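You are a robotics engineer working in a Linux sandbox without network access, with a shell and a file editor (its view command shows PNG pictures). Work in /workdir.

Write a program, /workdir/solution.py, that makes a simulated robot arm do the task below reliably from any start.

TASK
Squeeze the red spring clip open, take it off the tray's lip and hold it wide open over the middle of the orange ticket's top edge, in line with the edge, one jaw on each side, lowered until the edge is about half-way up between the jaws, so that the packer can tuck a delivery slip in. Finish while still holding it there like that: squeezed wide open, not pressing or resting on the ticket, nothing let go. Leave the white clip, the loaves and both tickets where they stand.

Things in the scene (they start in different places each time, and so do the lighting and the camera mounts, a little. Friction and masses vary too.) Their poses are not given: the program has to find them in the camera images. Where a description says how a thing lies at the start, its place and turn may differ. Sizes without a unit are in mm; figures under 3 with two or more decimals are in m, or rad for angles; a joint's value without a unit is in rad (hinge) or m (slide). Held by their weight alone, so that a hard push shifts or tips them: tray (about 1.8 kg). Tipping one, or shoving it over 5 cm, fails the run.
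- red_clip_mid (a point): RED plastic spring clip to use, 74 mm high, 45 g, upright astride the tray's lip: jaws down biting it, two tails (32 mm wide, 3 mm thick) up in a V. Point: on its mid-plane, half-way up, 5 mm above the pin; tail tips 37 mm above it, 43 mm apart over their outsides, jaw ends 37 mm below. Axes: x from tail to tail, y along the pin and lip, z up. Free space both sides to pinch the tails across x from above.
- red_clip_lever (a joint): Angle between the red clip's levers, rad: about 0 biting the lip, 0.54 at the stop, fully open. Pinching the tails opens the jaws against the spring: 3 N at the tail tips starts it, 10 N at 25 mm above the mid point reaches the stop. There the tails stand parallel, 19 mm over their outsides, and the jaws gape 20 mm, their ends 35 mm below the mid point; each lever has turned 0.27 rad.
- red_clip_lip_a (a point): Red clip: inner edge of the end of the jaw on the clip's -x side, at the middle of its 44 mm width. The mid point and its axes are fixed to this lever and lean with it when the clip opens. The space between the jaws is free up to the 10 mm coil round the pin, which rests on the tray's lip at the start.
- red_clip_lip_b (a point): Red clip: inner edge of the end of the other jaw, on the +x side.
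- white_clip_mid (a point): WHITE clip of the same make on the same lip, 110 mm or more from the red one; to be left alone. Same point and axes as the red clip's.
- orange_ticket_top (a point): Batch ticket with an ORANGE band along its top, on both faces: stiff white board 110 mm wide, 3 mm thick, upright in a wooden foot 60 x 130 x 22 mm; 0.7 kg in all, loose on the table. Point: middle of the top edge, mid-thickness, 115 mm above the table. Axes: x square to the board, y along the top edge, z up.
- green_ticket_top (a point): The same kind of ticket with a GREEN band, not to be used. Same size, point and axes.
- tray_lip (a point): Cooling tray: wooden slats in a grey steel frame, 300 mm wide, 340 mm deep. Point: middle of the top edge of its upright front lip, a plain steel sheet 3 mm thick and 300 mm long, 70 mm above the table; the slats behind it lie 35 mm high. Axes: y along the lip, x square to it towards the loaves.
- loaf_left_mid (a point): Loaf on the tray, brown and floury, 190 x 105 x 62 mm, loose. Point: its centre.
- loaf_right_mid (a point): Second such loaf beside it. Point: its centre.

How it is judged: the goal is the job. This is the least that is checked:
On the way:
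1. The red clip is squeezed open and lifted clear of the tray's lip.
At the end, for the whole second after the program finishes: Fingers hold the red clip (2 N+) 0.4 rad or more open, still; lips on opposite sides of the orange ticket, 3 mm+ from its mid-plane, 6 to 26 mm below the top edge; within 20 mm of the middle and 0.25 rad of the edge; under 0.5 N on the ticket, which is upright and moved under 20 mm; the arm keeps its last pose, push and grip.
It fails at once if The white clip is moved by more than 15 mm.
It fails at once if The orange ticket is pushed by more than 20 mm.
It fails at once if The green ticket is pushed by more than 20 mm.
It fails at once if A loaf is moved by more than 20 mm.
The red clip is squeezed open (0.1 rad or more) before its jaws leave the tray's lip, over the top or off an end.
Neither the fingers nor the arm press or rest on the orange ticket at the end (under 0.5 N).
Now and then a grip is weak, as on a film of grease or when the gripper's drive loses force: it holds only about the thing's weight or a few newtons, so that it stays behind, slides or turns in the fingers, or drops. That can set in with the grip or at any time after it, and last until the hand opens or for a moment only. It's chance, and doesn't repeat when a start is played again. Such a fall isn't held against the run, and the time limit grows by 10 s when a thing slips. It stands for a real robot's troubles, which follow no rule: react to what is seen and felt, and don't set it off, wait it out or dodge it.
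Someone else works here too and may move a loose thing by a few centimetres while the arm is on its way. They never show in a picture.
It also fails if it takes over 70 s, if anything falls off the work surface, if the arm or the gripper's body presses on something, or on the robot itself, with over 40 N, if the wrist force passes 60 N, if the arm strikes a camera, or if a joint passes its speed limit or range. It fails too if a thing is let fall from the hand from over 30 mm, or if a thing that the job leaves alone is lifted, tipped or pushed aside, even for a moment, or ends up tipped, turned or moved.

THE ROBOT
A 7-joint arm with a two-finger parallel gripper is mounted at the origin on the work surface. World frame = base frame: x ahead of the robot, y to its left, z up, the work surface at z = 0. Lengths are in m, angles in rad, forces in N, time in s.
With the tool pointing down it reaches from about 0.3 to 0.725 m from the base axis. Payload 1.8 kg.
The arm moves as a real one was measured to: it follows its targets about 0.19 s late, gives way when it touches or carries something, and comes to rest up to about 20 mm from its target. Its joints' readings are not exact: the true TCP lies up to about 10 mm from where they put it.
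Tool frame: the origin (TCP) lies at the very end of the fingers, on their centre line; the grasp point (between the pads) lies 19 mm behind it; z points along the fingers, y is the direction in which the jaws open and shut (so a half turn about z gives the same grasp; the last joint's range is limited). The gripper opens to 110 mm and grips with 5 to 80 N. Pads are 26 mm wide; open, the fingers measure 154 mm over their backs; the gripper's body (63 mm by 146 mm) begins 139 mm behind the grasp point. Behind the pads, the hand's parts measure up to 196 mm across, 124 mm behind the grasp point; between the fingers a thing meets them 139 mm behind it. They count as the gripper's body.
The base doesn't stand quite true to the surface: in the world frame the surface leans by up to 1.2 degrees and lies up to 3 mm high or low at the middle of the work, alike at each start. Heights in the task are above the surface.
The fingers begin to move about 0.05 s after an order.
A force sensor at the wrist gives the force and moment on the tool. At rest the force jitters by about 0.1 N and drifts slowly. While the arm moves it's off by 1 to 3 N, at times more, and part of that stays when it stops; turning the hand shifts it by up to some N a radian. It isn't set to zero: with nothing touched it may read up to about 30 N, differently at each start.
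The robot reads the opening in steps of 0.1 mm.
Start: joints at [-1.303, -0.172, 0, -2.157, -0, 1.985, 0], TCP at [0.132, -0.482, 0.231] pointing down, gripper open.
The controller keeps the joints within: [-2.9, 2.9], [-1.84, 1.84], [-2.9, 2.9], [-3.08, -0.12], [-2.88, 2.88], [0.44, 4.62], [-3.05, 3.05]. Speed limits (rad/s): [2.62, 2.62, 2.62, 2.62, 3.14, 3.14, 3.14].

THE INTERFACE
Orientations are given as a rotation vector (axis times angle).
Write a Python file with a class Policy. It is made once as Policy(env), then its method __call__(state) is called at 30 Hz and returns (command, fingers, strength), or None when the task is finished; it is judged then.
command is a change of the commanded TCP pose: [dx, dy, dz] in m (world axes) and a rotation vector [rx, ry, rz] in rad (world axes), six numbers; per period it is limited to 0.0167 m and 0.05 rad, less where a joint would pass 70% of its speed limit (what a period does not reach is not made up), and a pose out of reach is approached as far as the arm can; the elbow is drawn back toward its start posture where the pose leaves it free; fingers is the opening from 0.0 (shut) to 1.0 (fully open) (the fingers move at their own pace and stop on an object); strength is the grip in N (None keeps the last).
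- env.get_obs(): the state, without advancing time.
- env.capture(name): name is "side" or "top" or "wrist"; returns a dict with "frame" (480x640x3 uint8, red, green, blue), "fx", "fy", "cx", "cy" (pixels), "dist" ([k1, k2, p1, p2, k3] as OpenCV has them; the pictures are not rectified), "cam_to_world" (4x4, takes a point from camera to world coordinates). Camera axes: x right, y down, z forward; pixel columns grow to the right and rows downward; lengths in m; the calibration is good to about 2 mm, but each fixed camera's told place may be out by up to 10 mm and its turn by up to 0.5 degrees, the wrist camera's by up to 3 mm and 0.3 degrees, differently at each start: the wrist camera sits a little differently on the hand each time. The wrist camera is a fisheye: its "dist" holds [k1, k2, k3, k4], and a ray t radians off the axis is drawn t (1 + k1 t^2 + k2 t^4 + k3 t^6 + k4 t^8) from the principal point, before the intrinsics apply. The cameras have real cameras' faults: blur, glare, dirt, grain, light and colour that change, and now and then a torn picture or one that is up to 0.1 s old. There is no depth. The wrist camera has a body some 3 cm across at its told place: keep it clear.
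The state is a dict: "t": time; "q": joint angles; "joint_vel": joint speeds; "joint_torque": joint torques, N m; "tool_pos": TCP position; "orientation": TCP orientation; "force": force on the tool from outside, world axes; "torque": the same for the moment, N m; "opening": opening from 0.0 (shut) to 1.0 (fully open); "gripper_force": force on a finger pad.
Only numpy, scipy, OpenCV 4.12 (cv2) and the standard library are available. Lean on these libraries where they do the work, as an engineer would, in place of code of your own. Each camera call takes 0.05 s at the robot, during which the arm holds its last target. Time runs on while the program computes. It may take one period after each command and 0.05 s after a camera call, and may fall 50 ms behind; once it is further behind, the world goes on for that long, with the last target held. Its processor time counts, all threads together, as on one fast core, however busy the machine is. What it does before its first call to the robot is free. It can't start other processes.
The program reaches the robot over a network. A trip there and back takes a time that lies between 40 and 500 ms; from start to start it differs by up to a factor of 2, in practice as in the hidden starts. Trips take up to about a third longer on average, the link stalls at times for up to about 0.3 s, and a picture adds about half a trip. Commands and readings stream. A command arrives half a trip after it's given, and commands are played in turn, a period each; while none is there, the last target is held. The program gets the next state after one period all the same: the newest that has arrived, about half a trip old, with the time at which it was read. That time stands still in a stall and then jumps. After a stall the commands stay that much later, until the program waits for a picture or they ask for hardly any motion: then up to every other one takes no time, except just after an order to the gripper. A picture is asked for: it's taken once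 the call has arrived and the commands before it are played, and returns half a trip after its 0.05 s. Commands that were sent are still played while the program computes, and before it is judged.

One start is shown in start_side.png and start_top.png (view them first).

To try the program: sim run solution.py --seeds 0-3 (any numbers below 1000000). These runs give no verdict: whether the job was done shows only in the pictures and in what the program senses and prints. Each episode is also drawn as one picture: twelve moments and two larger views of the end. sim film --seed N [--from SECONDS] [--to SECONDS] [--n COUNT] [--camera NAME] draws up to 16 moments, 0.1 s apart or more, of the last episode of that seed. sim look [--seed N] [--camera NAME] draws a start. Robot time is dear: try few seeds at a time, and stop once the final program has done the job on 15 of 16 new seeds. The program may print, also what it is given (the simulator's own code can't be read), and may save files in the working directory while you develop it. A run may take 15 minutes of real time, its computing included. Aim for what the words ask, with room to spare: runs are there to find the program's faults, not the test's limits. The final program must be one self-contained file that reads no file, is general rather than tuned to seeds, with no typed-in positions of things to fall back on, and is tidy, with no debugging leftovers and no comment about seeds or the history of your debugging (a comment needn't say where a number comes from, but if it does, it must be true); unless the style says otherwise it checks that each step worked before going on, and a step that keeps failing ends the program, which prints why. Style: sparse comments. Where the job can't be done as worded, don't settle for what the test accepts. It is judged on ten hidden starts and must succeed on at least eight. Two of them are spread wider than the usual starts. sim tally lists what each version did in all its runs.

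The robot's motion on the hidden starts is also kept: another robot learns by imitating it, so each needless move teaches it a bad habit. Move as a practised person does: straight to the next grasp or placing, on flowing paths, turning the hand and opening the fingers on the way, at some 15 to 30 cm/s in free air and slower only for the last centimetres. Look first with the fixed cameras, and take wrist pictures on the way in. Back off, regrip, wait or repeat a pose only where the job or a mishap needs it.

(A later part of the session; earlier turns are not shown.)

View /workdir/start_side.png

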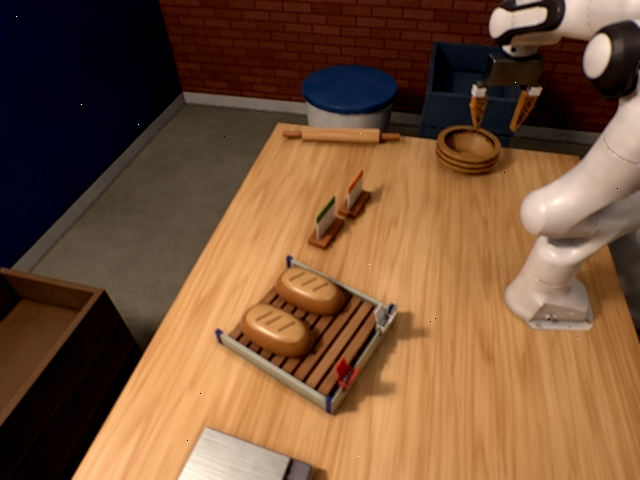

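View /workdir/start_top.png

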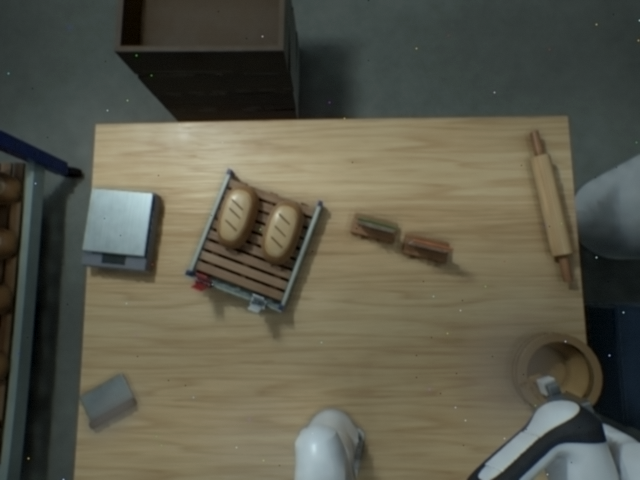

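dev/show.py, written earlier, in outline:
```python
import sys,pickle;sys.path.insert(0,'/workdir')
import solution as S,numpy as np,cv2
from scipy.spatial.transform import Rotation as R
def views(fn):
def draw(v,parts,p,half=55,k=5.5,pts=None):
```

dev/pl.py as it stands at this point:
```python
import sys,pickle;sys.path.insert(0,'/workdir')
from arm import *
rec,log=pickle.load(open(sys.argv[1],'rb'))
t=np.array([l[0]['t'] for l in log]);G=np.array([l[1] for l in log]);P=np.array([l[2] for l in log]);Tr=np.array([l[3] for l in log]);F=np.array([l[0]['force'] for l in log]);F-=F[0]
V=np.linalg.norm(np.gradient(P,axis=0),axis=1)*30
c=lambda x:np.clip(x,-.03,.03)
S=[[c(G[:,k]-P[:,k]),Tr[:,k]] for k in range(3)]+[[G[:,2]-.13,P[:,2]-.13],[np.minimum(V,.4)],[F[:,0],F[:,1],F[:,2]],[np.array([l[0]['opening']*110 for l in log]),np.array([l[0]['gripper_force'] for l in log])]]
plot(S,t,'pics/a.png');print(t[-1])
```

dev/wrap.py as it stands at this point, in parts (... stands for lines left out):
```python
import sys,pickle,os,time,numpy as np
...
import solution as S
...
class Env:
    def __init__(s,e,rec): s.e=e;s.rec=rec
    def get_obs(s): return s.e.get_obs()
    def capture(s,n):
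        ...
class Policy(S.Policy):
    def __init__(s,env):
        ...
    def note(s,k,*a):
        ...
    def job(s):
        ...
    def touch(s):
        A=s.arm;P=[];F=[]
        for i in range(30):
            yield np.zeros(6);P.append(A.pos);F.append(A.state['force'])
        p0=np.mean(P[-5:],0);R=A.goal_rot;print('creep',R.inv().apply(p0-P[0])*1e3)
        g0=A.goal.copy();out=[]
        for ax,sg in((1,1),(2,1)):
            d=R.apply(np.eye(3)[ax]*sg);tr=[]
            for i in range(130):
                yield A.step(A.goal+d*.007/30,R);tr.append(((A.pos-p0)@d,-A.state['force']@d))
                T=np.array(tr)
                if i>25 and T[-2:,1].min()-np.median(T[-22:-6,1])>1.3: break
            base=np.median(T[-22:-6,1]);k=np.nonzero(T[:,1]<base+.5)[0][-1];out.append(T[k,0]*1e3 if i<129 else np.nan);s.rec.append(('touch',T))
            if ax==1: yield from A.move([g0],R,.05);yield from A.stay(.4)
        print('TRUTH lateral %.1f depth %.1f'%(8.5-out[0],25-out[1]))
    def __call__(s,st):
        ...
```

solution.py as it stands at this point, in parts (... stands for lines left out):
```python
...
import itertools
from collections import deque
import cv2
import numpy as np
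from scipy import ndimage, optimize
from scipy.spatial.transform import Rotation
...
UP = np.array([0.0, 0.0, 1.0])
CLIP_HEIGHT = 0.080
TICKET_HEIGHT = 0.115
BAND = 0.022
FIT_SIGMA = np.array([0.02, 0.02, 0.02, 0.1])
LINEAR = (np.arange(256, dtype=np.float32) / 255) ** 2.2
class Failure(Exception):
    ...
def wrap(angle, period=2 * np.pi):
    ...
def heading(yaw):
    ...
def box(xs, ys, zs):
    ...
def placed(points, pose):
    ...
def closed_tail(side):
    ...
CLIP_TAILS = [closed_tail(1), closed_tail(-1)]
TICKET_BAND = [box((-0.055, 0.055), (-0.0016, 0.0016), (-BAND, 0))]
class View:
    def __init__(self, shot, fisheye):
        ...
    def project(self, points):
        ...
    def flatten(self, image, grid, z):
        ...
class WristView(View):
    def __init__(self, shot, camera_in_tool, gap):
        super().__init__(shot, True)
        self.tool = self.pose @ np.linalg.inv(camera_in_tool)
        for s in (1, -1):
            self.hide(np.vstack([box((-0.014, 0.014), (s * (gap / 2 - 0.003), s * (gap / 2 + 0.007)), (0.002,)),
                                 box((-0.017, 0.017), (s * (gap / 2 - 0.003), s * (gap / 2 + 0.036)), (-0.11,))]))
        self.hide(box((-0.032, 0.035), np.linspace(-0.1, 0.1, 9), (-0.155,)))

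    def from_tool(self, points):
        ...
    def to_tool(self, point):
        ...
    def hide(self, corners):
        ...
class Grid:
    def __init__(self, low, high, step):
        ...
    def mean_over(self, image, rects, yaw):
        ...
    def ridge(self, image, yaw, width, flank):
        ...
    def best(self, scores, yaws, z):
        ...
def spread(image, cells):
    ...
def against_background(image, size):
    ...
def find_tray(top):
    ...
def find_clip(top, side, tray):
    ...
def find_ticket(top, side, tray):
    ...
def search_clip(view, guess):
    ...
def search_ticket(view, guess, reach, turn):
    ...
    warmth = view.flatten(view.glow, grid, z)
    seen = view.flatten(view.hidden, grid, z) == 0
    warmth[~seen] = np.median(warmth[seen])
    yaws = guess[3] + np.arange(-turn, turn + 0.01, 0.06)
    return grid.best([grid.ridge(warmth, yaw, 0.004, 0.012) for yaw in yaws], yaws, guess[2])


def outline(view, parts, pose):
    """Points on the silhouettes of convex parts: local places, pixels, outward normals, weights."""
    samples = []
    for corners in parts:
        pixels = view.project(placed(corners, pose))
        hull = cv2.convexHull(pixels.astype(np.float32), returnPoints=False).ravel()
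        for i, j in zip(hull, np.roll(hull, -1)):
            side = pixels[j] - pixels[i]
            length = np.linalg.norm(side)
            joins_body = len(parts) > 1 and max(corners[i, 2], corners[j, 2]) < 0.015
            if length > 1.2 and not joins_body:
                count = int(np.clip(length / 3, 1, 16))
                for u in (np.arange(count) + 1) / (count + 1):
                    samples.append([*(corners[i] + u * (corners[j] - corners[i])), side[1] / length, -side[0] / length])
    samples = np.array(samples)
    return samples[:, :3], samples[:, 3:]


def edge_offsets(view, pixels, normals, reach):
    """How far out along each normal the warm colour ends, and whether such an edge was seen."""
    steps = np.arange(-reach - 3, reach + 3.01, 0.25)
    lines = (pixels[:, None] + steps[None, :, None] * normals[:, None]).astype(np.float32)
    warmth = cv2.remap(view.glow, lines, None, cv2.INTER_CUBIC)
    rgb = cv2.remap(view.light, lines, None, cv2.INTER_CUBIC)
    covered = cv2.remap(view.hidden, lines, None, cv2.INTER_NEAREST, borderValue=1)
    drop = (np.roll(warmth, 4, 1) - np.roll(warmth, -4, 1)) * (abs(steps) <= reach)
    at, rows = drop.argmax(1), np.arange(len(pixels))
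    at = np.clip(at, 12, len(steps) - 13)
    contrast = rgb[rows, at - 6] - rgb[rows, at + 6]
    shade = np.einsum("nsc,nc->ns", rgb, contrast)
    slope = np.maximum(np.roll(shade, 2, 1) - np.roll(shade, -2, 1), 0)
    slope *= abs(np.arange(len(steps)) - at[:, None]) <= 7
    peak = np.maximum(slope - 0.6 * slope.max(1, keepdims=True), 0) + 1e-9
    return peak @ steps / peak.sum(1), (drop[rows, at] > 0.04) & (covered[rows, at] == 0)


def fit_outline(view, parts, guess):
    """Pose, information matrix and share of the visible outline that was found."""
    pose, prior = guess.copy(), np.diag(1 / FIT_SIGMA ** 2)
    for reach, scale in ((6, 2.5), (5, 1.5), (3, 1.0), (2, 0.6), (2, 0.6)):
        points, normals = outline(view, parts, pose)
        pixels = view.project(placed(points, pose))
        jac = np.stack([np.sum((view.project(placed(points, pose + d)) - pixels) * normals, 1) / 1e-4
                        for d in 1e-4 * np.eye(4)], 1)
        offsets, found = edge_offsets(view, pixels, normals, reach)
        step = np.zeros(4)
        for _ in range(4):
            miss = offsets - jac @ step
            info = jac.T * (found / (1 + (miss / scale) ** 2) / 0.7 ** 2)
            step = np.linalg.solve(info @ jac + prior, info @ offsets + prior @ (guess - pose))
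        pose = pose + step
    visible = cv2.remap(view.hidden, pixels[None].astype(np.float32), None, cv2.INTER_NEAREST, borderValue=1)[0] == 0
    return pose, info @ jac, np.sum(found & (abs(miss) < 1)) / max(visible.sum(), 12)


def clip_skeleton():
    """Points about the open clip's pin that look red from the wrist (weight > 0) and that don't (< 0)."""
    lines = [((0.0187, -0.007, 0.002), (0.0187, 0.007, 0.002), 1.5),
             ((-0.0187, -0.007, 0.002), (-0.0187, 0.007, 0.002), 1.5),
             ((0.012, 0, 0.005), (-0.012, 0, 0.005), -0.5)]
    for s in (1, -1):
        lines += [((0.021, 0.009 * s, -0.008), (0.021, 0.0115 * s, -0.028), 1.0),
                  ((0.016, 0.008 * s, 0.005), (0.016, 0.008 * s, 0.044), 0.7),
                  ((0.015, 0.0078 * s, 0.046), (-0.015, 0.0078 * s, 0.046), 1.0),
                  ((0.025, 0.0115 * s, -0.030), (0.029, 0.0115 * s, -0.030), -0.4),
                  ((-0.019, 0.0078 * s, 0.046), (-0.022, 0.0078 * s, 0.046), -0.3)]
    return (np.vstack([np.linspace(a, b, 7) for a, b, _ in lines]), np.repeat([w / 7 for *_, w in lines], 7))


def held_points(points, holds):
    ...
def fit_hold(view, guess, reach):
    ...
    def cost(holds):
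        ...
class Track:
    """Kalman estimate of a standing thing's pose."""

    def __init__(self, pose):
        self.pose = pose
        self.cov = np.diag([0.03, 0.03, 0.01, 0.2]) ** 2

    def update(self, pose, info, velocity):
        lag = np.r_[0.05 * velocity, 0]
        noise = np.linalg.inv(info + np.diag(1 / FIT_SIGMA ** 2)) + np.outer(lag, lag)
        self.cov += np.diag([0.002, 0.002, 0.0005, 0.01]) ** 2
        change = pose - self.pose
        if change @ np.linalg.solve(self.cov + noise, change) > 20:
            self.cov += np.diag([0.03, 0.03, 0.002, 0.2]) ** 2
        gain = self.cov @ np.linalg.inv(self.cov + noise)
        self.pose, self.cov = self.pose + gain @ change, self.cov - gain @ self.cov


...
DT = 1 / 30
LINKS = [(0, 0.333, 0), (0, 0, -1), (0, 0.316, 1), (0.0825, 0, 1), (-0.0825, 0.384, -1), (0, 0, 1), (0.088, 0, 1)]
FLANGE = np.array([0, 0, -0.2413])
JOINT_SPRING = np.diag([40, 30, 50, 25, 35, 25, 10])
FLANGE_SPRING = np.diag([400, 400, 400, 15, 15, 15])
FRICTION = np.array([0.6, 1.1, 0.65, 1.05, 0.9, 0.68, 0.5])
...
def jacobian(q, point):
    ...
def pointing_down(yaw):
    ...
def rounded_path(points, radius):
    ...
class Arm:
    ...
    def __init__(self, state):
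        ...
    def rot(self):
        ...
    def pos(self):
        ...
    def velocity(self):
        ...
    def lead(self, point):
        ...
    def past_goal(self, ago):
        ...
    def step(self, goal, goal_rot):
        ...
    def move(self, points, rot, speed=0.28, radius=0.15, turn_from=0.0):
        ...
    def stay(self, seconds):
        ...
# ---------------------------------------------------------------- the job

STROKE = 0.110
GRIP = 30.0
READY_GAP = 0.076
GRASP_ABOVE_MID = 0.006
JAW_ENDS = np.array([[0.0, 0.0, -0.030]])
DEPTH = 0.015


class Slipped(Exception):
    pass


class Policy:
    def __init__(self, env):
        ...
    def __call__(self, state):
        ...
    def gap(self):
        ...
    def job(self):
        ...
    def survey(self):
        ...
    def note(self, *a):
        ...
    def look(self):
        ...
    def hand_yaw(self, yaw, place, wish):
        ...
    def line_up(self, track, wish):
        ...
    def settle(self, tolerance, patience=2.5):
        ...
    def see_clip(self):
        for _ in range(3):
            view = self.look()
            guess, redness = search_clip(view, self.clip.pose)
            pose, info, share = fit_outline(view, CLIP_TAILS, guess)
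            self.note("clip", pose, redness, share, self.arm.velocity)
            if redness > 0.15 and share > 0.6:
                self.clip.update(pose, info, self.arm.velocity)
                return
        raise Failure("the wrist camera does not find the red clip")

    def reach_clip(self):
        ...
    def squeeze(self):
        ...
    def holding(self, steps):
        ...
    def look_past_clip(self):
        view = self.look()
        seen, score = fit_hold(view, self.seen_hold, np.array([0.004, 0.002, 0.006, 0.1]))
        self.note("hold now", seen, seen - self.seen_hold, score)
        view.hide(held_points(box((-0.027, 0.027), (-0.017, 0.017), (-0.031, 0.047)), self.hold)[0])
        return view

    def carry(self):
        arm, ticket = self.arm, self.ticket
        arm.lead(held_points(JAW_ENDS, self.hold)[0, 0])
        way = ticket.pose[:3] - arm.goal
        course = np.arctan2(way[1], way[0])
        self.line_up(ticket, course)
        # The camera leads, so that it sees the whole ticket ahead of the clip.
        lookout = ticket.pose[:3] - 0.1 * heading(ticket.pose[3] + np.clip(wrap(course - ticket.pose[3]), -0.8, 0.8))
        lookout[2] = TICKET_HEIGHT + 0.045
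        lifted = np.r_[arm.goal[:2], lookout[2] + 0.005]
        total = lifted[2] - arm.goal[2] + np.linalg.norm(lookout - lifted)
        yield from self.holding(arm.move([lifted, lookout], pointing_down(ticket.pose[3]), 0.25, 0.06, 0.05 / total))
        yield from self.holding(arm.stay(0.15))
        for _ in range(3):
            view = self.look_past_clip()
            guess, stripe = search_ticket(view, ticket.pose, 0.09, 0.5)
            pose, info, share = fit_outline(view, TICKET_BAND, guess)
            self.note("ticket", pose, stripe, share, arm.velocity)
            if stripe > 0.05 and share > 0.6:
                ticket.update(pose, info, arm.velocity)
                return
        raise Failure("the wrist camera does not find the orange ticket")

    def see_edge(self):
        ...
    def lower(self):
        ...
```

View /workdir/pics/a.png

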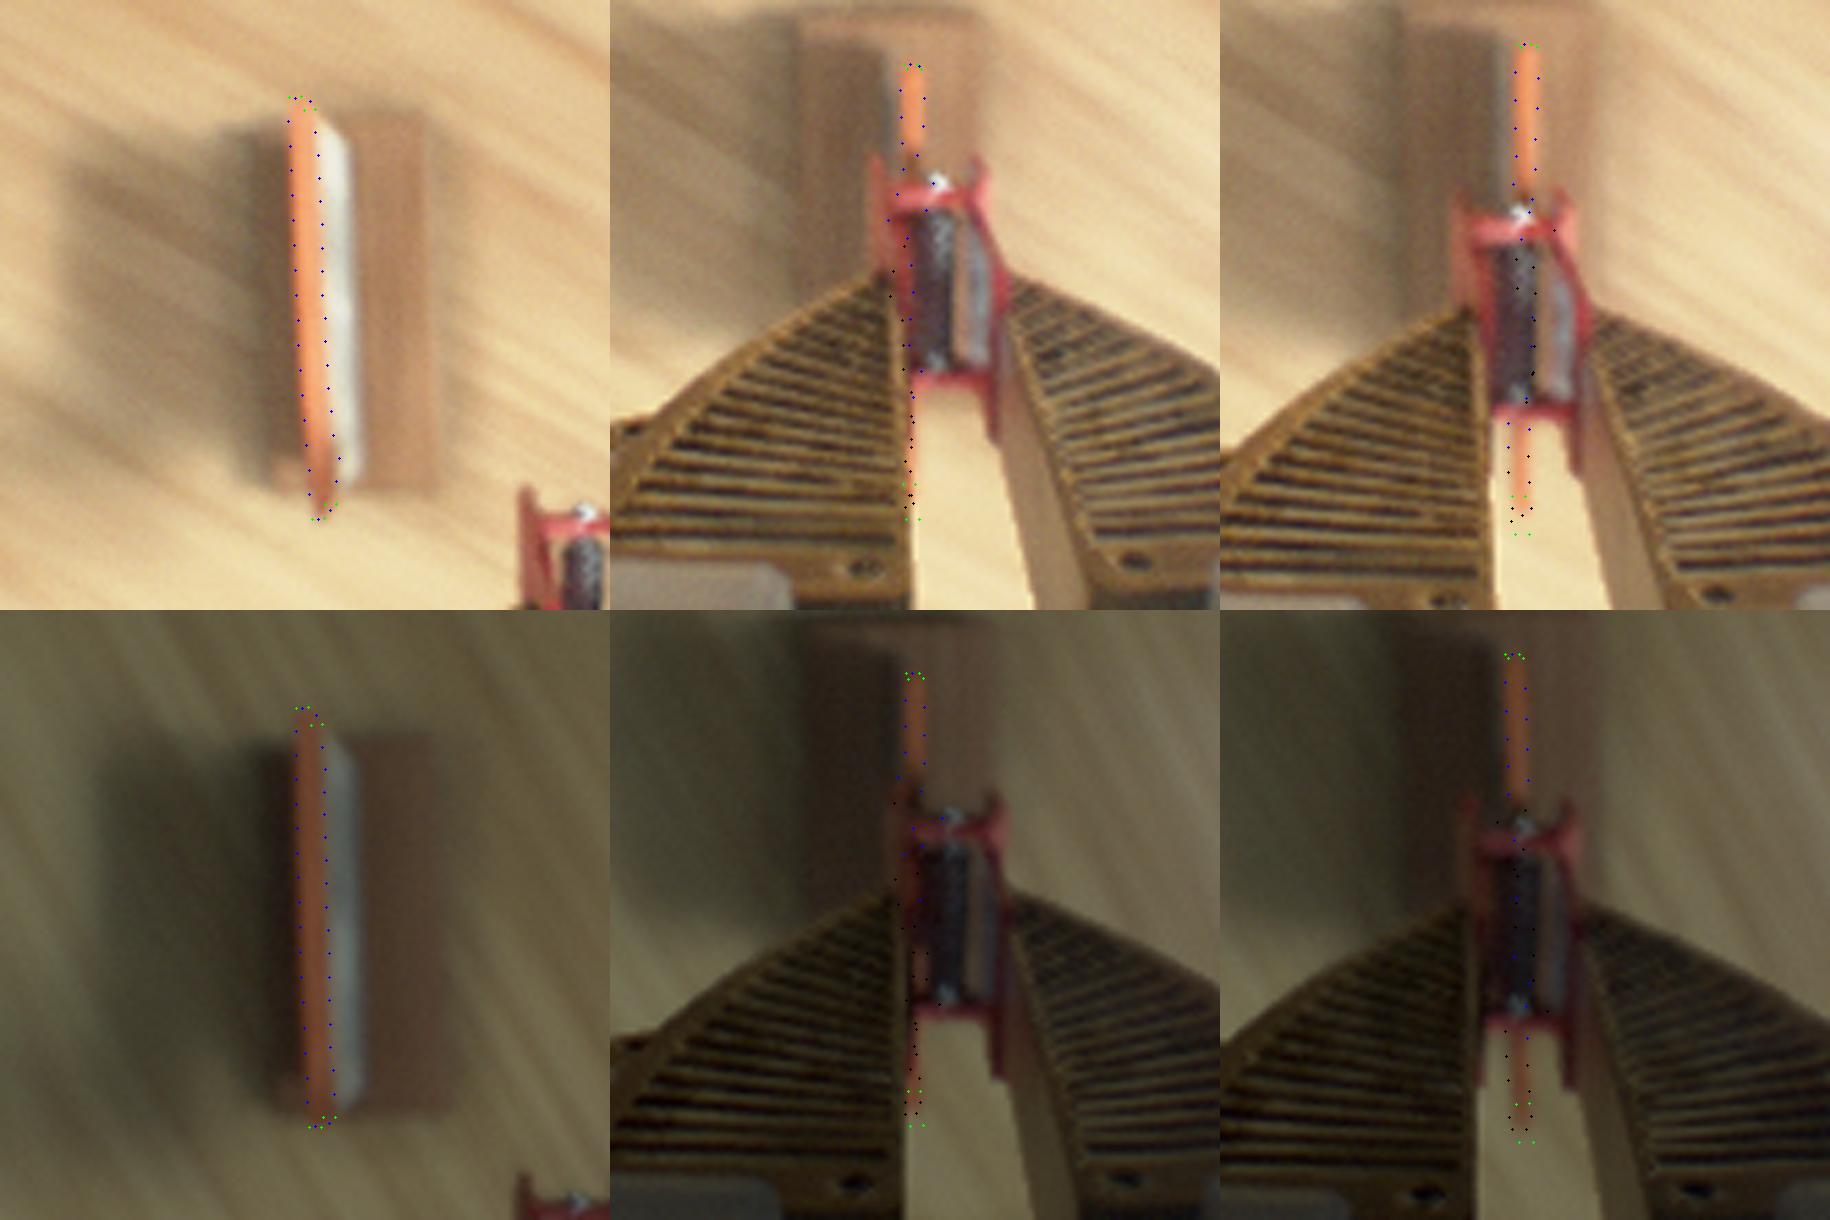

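```bash
cd /workdir; python3 - <<'E'
s=open('solution.py').read()
i=s.index("def outline(");j=s.index("def edge_offsets")
s=s[:i]+'''def outline(view, parts, pose):
    """Points on the silhouettes of convex parts: their local places and outward normals in the picture."""
    samples = []
    for corners in parts:
        pixels = view.project(placed(corners, pose))
        hull = cv2.convexHull(pixels.astype(np.float32), returnPoints=False).ravel()
        for i, j in zip(hull, np.roll(hull, -1)):
            side = pixels[j] - pixels[i]
            length = np.linalg.norm(side)
            joins_body = len(parts) > 1 and max(corners[i, 2], corners[j, 2]) < 0.015
            if length > 6 and not joins_body:
                for u in np.linspace(0, 1, int(min(length / 3, 16)) + 2)[1:-1]:
                    samples.append([*(corners[i] + u * (corners[j] - corners[i])), side[1] / length, -side[0] / length])
    if parts is TICKET_BAND:
        for end in np.array([[0.055, 0, 0], [-0.055, 0, 0]]):
            along = np.subtract(*view.project(placed(np.array([end, 0.8 * end]), pose)))
            samples += 4 * [[*end, *along / np.linalg.norm(along)]]
    samples = np.array(samples)
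    return samples[:, :3], samples[:, 3:]


'''+s[j:]
i=s.index("def fit_outline(");j=s.index("def clip_skeleton")
s=s[:i]+'''def fit_outline(view, parts, guess):
    """The pose, its covariance and the share of the visible outline that was found."""
    pose, prior = guess.copy(), np.diag(1 / np.r_[FIT_SIGMA, 1.0] ** 2)
    for reach, scale in ((6, 2.5), (5, 1.5), (3, 1.0), (2.5, 0.7), (2.5, 0.7)):
        points, normals = outline(view, parts, pose)
        pixels = view.project(placed(points, pose))
        slopes = [np.sum((view.project(placed(points, pose + d)) - pixels) * normals, 1) / 1e-4 for d in 1e-4 * np.eye(4)]
        # Blur fattens a thin stripe, so its width says nothing about its distance.
        fattened = (abs(points[:, 0]) < 0.054) & (parts is TICKET_BAND)
        jac = np.column_stack([*slopes, fattened])
        offsets, found = edge_offsets(view, pixels, normals, reach)
        step = np.zeros(5)
        for _ in range(4):
            miss = offsets - jac @ step
            info = jac.T * (found / (1 + (miss / scale) ** 2) / 0.7 ** 2)
            cov = np.linalg.inv(info @ jac + prior)
            step = cov @ (info @ offsets + prior @ np.r_[guess - pose, 0])
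        pose = pose + step[:4]
    visible = ndimage.map_coordinates(view.hidden, pixels.T[::-1], order=0, cval=1) == 0
    return pose, cov[:4, :4], np.sum(found & (abs(miss) < 1)) / max(visible.sum(), 12)


'''+s[j:]
s=s.replace("def update(self, pose, info, velocity)","def update(self, pose, cov, velocity)").replace("np.linalg.inv(info + np.diag(1 / FIT_SIGMA ** 2))","cov").replace("pose, info, share","pose, cov, share").replace("update(pose, info,","update(pose, cov,")
s=s.replace("gap / 2 - 0.003","gap / 2 - 0.001")
s=s.replace("view.hide(held_points(box((-0.027, 0.027), (-0.017, 0.017), (-0.031, 0.047)), self.hold)[0])","view.hide(held_points(CLIP_BULK, self.hold)[0])").replace("DEPTH = 0.015","DEPTH = 0.015\nCLIP_BULK = box((-0.025, 0.025), (-0.016, 0.016), (-0.031, 0.012))")
open('solution.py','w').write(s)
s=open('dev/wrap.py').read()
s=s.replace("((1,1),(2,1))","((2,1),)").replace("print('TRUTH lateral %.1f depth %.1f'%(8.5-out[0],25-out[1]))","print('TRUTH depth %.1f'%(25-out[0]));s.rec.append(('truth',25-out[0]))").replace("d*.007/30","d*.009/30").replace("range(30):\n            yield np","range(12):\n            yield np")
open('dev/wrap.py','w').write(s)
E
cat > dev/refit.py <<'E'
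from show import *
for fn in sys.argv[1:]:
    print(fn)
    for k,v,a in views(fn):
        if k=='hold': hold=a[1].copy();hold[2:]=a[0][2:]
        if k in('ticket','edge'):
            v.hide(S.held_points(S.CLIP_BULK,hold)[0]);g=a[0].copy();g[2]=.118
            p,c,sh=S.fit_outline(v,S.TICKET_BAND,g);print(k,p,np.sqrt(np.diag(c)),'%.2f'%sh)
E
python3 dev/refit.py data/r_*; sim run dev/wrap.py --seeds 2-5
```

```text
data/r_1799221614_202487.pkl
ticket [ 0.4667 -0.1048  0.1259 -2.5735] [0.0004 0.0004 0.002  0.0064] 1.00
edge [ 0.4663 -0.1049  0.1188 -2.5809] [0.0015 0.0025 0.0198 0.0591] 0.83
edge [ 0.4664 -0.1038  0.1186 -2.5783] [0.0008 0.0016 0.0198 0.0344] 1.00
data/r_1799221614_651371.pkl
ticket [ 0.4179 -0.1005  0.1213 -2.0739] [0.0003 0.0004 0.002  0.0063] 1.00
edge [ 0.4178 -0.1001  0.1185 -2.0824] [0.0018 0.0017 0.0199 0.0491] 0.92
edge [ 0.4166 -0.0998  0.1185 -2.064 ] [0.0014 0.0013 0.0198 0.0393] 1.00
seed 2: ran (19.89 s, 0.61 s of it while the program computed)
  peaks (forces smoothed over 0.04 s; joint_speed as a share of its limit): {'wrist_N': 3.97, 'joint_speed': 0.36}
  printed:
    0.0 survey [0.675  0.225  0.     0.1047] [0.5239 0.1454 0.08   1.6755] 1.191 [ 0.56   -0.25    0.115   2.2689] 3.9394
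    /workdir/data/r_1799221802_973745.pkl
    5.0 clip [ 0.5116  0.1388  0.0802 -1.4701] 0.488 0.9583 [ 0.0125 -0.0119  0.0001]
    6.7 clip [ 0.5109  0.1413  0.081  -1.4563] 0.4668 0.92 [ 0.0004 -0.0011 -0.0024]
    6.7 grasp error [0.0022 0.0008 0.0051] [ 0.511   0.1412  0.0809 -1.4633]
    9.9 hold [0.0008 0.     0.0157 0.    ] [ 0.0011  0.0003  0.0138 -0.0518] 0.5253 0.0171 29.9968
    12.6 hold now [ 0.0002  0.0011  0.0162 -0.0719] [-0.0009  0.0008  0.0023 -0.0201] 0.5767
    12.6 ticket [ 0.5581 -0.2523  0.1251 -0.9272] 0.2871 1.0 [0.0066 0.0065 0.0034]
    14.4 hold now [-0.0009  0.0016  0.0191 -0.046 ] [-0.002   0.0014  0.0053  0.0058] 0.5933
    14.4 edge [ 0.5585 -0.2524  0.125  -0.9265] 1.0 [ 0.5585 -0.2524  0.1248 -0.9267] [0.0005 0.0005 0.002  0.0109] [-0.0039  0.0033 -0.0112]
    16.0 hold now [ 0.0009  0.0008  0.0144 -0.0553] [-0.0002  0.0005  0.0006 -0.0035] 0.5437
    16.0 edge [ 0.5588 -0.2519  0.125  -0.9248] 1.0 [ 0.5588 -0.2519  0.1248 -0.926 ] [0.0006 0.0005 0.002  0.0137] [-0.0008 -0.0004  0.0139]
    DONE 16.0
    creep [-0.0222 -0.1302  0.0086]
    TRUTH depth 12.1
seed 3: ran (20.39 s, 0.61 s of it while the program computed)
  peaks (forces smoothed over 0.04 s; joint_speed as a share of its limit): {'wrist_N': 3.75, 'joint_speed': 0.55}
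  printed:
    0.0 survey [ 0.575   0.22    0.     -0.0524] [0.4112 0.3078 0.08   1.5184] 1.6705 [ 0.655  -0.1     0.115   0.1745] 3.0349
    /workdir/data/r_1799221802_111013.pkl
    5.4 clip [ 0.4185  0.3131  0.0775 -1.6188] 0.5803 0.9167 [ 0.0114 -0.0049 -0.0046]
    7.1 clip [ 0.4173  0.3149  0.0835 -1.6202] 0.5301 0.9048 [-0.0002  0.0007 -0.0024]
    7.1 grasp error [ 0.0022 -0.0002  0.0094] [ 0.4173  0.315   0.0824 -1.6197]
    9.2 hold [0.0012 0.     0.0142 0.    ] [ 0.0022 -0.0002  0.0141 -0.0588] 0.51 0.0171 29.9745
    12.5 hold now [ 0.002   0.0004  0.0146 -0.0646] [-0.0002  0.0006  0.0005 -0.0057] 0.6789
    12.5 ticket [ 0.6698 -0.0948  0.1221  0.2413] 0.3045 1.0 [0.0021 0.0138 0.0028]
    14.4 hold now [ 0.0021  0.0002  0.0142 -0.0439] [-0.0001  0.0005  0.0001  0.015 ] 0.718
    14.4 edge [ 0.6707 -0.094   0.1217  0.2372] 1.0 [ 0.6706 -0.0941  0.1218  0.241 ] [0.0006 0.0005 0.002  0.0107] [-0.0047 -0.0028 -0.0092]
    16.8 hold now [ 0.0019  0.0002  0.0149 -0.0563] [-0.0003  0.0005  0.0007  0.0025] 0.6992
    16.8 edge [ 0.6701 -0.0937  0.122   0.237 ] 0.9167 [ 0.6701 -0.0939  0.1218  0.241 ] [0.0004 0.0007 0.0021 0.0138] [ 0.0024 -0.0011  0.0142]
    DONE 16.8
    creep [-0.0636  0.0586  0.1213]
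    TRUTH depth 15.8
seed 4: ran (19.41 s, 0.61 s of it while the program computed)
  peaks (forces smoothed over 0.04 s; joint_speed as a share of its limit): {'wrist_N': 3.63, 'joint_speed': 0.26}
  printed:
    0.0 survey [0.735  0.165  0.     0.0524] [0.5742 0.2442 0.08   1.6232] 2.0041 [ 0.535  -0.3     0.115   1.3963] 1.5194
    /workdir/data/r_1799221802_774541.pkl
    5.4 clip [ 0.5771  0.2402  0.07   -1.5188] 0.6495 1.0 [ 0.0163 -0.0178  0.0034]
    7.1 clip [ 0.576   0.2413  0.076  -1.5199] 0.6027 1.0 [ 0.0025 -0.0024 -0.0045]
    7.1 grasp error [0.0067 0.0002 0.0094] [ 0.5759  0.2414  0.0749 -1.5192]
    8.8 hold [0.001 0.    0.014 0.   ] [ 0.0014  0.001   0.0127 -0.0523] 0.4905 0.0174 29.9487
    12.0 hold now [ 0.0023  0.0005  0.0082 -0.0658] [ 0.0009 -0.0004 -0.0045 -0.0135] 0.6565
    12.0 ticket [ 0.5285 -0.304   0.124  -1.679 ] 0.1844 1.0 [0.0064 0.0084 0.    ]
    13.9 hold now [ 0.0005  0.0017  0.0147 -0.0342] [-0.0009  0.0008  0.002   0.0181] 0.669
    13.9 edge [ 0.5281 -0.3041  0.1238 -1.6733] 1.0 [ 0.5283 -0.3041  0.1237 -1.6787] [0.0005 0.0005 0.002  0.0109] [-0.0006  0.0019 -0.0122]
    15.4 hold now [ 0.0012  0.0013  0.0127 -0.0691] [-0.0002  0.0003  0.     -0.0169] 0.6036
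    15.4 edge [ 0.528  -0.3035  0.1237 -1.6694] 1.0 [ 0.5283 -0.3035  0.1237 -1.6776] [0.0006 0.0004 0.0021 0.0137] [-0.0011 -0.      0.0141]
    DONE 15.4
    creep [-0.1273 -0.1186  0.0381]
    TRUTH depth 10.2
seed 5: ran (18.55 s, 0.57 s of it while the program computed)
  peaks (forces smoothed over 0.04 s; joint_speed as a share of its limit): {'wrist_N': 3.28, 'joint_speed': 0.57}
  printed:
    0.0 survey [ 0.695   0.165   0.     -0.3665] [0.5212 0.1542 0.08   1.2043] 1.7952 [ 0.585 -0.15   0.115  2.618] 2.3922
    /workdir/data/r_1799221802_371992.pkl
    5.0 clip [ 0.5171  0.1522  0.0728 -1.912 ] 0.7445 1.0 [ 0.0137 -0.0092 -0.0011]
    6.7 clip [ 0.5159  0.1558  0.0757 -1.8895] 0.7431 1.0455 [-0.0004 -0.0017 -0.0039]
    6.7 grasp error [ 0.0034 -0.001   0.0066] [ 0.5159  0.1557  0.0753 -1.9021]
    8.3 hold [0.0006 0.     0.0137 0.    ] [ 0.0012  0.0019  0.0101 -0.054 ] 0.5925 0.0174 29.9314
    10.9 hold now [ 0.0028  0.0012  0.0056 -0.0809] [ 0.0016 -0.0007 -0.0044 -0.0269] 0.5972
    10.9 ticket [ 0.5943 -0.1589  0.1217 -0.5331] 0.2601 1.0 [ 0.0021 -0.0011  0.0021]
    12.8 hold now [ 0.0008  0.0016  0.0113 -0.0682] [-0.0003 -0.0003  0.0012 -0.0143] 0.663
    12.8 edge [ 0.5945 -0.159   0.1215 -0.5409] 1.0 [ 0.5944 -0.1592  0.1213 -0.5344] [0.0005 0.0005 0.002  0.0111] [-0.0028  0.001  -0.0113]
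    14.3 hold now [ 0.0006  0.0016  0.0118 -0.0703] [-0.0006 -0.0003  0.0017 -0.0163] 0.6785
    14.3 edge [ 0.5942 -0.1591  0.121  -0.5238] 1.0 [ 0.5944 -0.1588  0.1213 -0.5327] [0.0005 0.0006 0.0021 0.0139] [ 0.0002 -0.0005  0.0137]
    DONE 14.3
    creep [ 0.0208 -0.1171  0.005 ]
    TRUTH depth 8.2
seed 2 drawn, picture: /workdir/pics/film_20_2.png
seed 3 drawn, picture: /workdir/pics/film_20_3.png
seed 4 drawn, picture: /workdir/pics/film_20_4.png
seed 5 drawn, picture: /workdir/pics/film_20_5.png
4 run
```

```bash
cd /workdir; python3 dev/pl.py data/r_1799221802_111013.pkl; cp pics/a.png pics/b.png; python3 dev/show.py clip data/r_1799221802_*; python3 -c "
import cv2;a=cv2.imread('pics/a.png');cv2.imwrite('pics/a.png',a)"
```

View /workdir/pics/b.png

View /workdir/pics/a.png

```text
18.925
```

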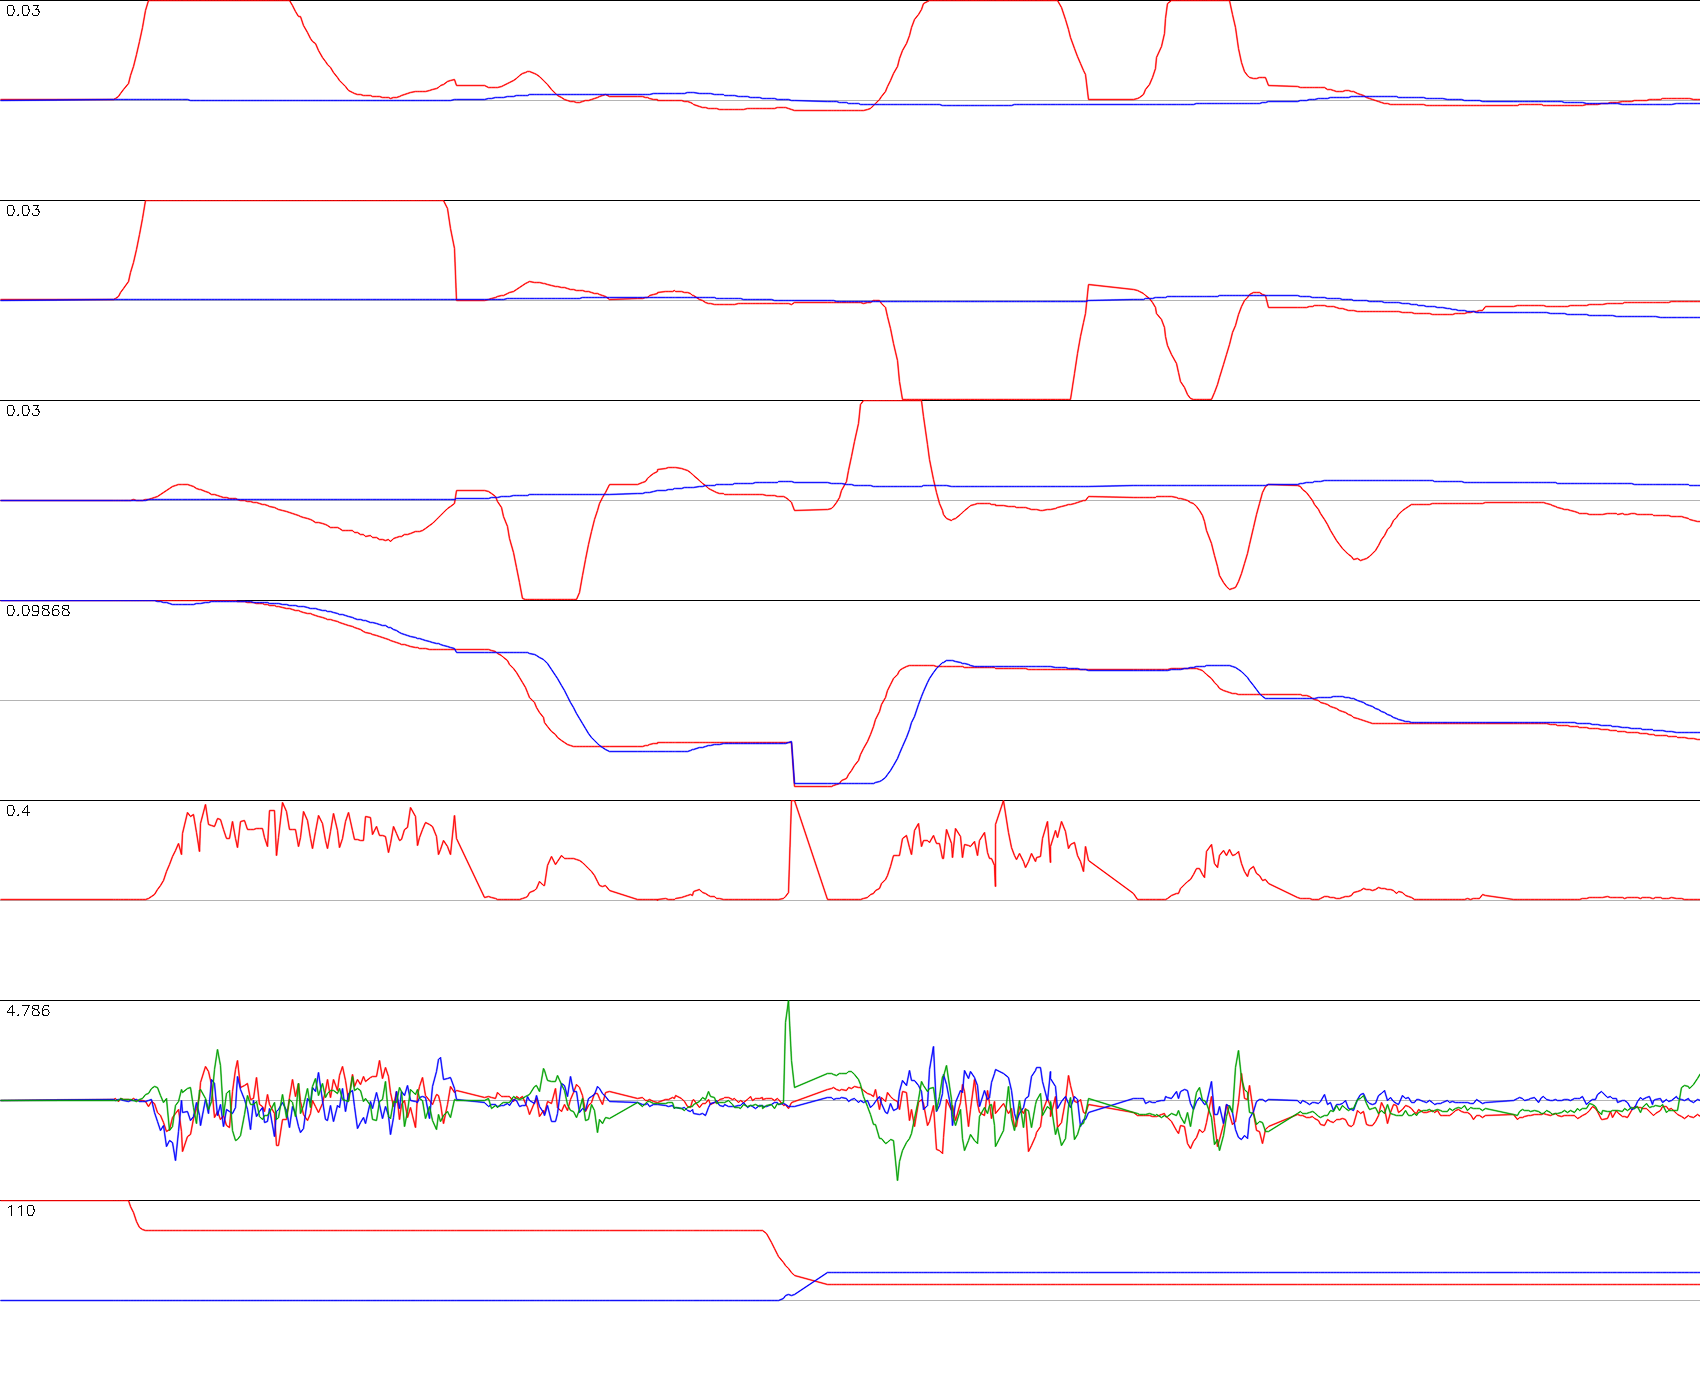

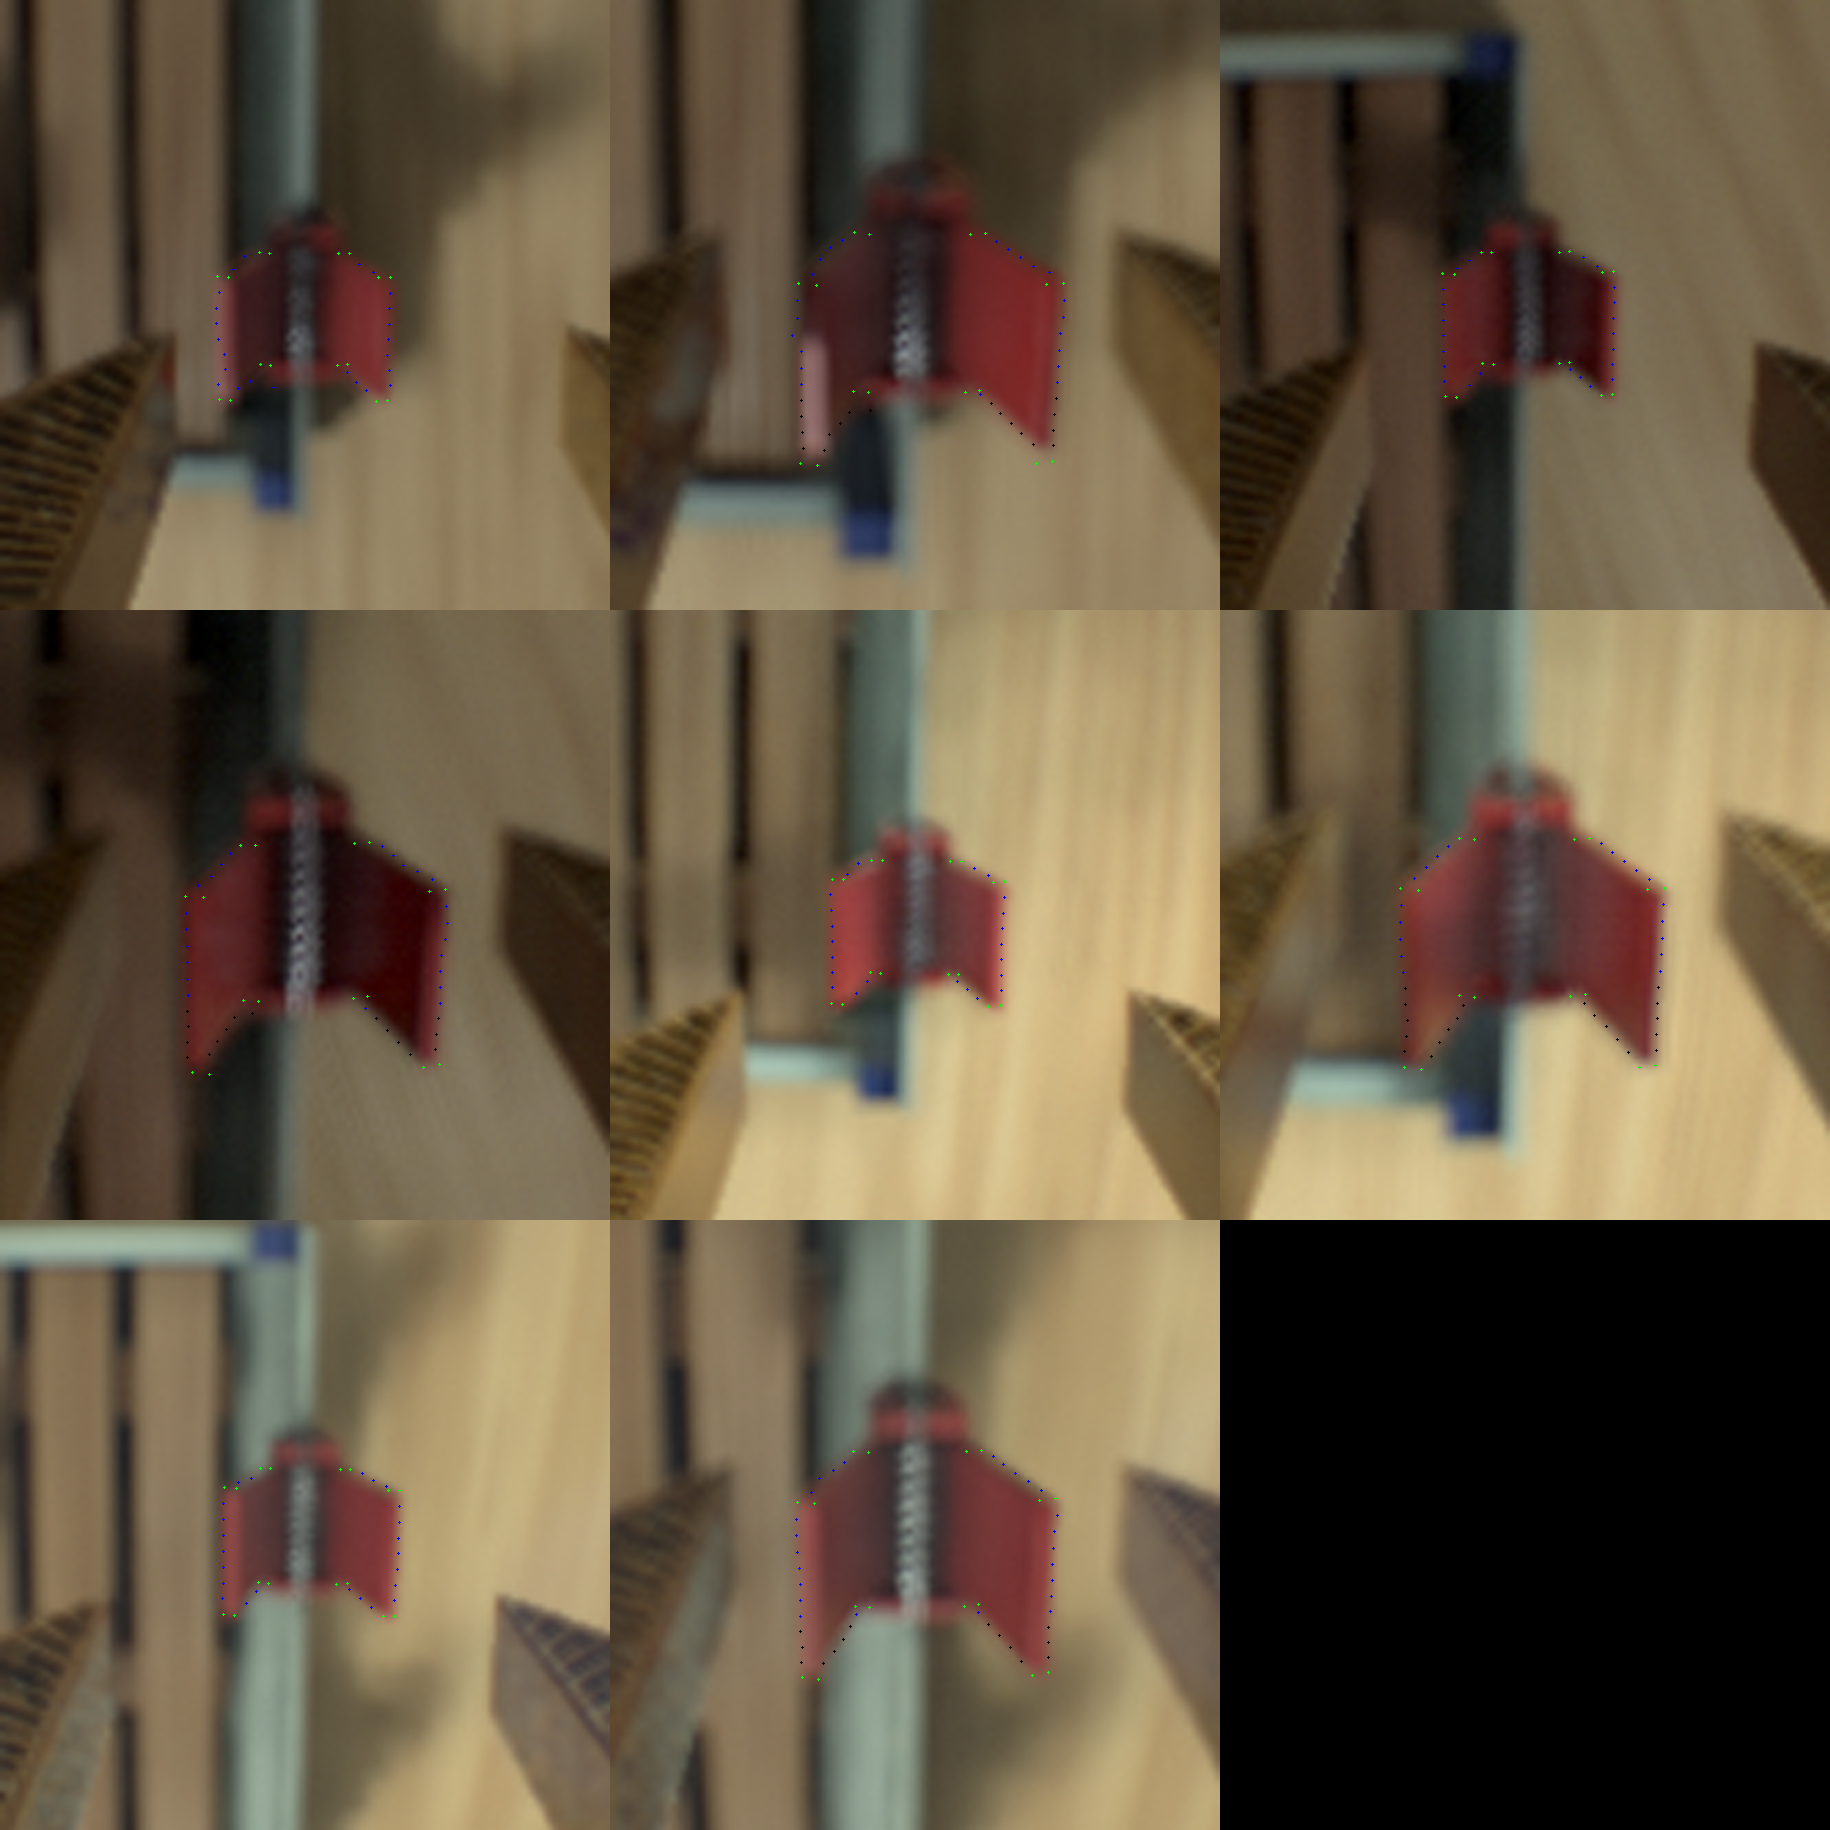

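```bash
cd /workdir; python3 - <<'E'
s=open('solution.py').read()
s=s.replace('''        self.hide(box((-0.032, 0.035), np.linspace(-0.1, 0.1, 9), (-0.155,)))
''','''        for y in np.arange(-0.1, 0.1, 0.02):
            self.hide(box((-0.032, 0.033), (y, y + 0.02), (-0.152,)))
''')
open('solution.py','w').write(s)
E
cat > dev/refit.py <<'E'
from show import *
A=[]
for fn in sys.argv[1:]:
    rec,log=pickle.load(open(fn,'rb'));tr=[r[1] for r in rec if r[0]=='truth'];cz=[];tz=[]
    if not tr: continue
    for k,v,a in views(fn):
        if k=='clip':
            p,c,sh=S.fit_outline(v,S.CLIP_TAILS,a[0]);cz.append(p[2]);clip=p
        if k=='hold': hold=a[1].copy();hold[2:]=a[0][2:];hz=v.to_tool(clip[:3]-.005*S.UP)[2];dz=hz-hold[2]
        if k in('ticket','edge'):
            v.hide(S.held_points(S.CLIP_BULK,hold)[0]);g=a[0].copy()
            p,c,sh=S.fit_outline(v,S.TICKET_BAND,g);tz.append(p[2] if c[2,2]<.01**2 else np.nan);last=v
    jaw=last.from_tool(np.array([0,0,hz+.03]))[2];true_z=jaw+tr[0]*1e-3
    print(fn[-10:],'clip',np.array(cz)*1e3,'ticket',np.array(tz)*1e3,'minus truth',((np.array(tz)-true_z)*1e3).round(1));A.append([tz[0]-true_z,tz[1]-true_z,tz[-1]-true_z,cz[-1]-cz[0]])
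print(np.nanmean(A,0)*1e3,np.nanstd(A,0)*1e3)
E
python3 dev/refit.py data/r_*; python3 - <<'E'
import sys;sys.path.insert(0,'/workdir/dev')
from show import *
import glob
V=views(sorted(glob.glob('/workdir/data/r_*'))[-1]);ims=[]
for k,v,a in (V[1],V[-1]):
    if k=='edge':v.hide(S.held_points(S.CLIP_BULK,np.array([.001,.001,.014,0]))[0])
    im=v.frame[...,::-1].copy();cv2.drawContours(im,cv2.findContours(v.hidden,1,1)[0],-1,(0,255,0));ims.append(cv2.resize(im[180:400,170:490],None,fx=3,fy=3))
sheet(ims,2,'/workdir/pics/a.png')
E
```

View /workdir/pics/a.png

```text
111013.pkl clip [74.5417 81.611 ] ticket [122.4006 123.2139 122.932 ] minus truth [-0.3  0.5  0.3]
371992.pkl clip [72.9203 74.9197] ticket [121.7886 118.8626 119.3075] minus truth [6.2 3.3 3.7]
774541.pkl clip [69.7977 74.3972] ticket [123.982  119.4771 119.8943] minus truth [4.7 0.2 0.6]
973745.pkl clip [80.2227 80.0097] ticket [125.3507 125.0745 120.6472] minus truth [ 3.2  2.9 -1.5]
[3.4602 1.7367 0.775  3.3638] [2.3968 1.3856 1.8741 2.7346]
```

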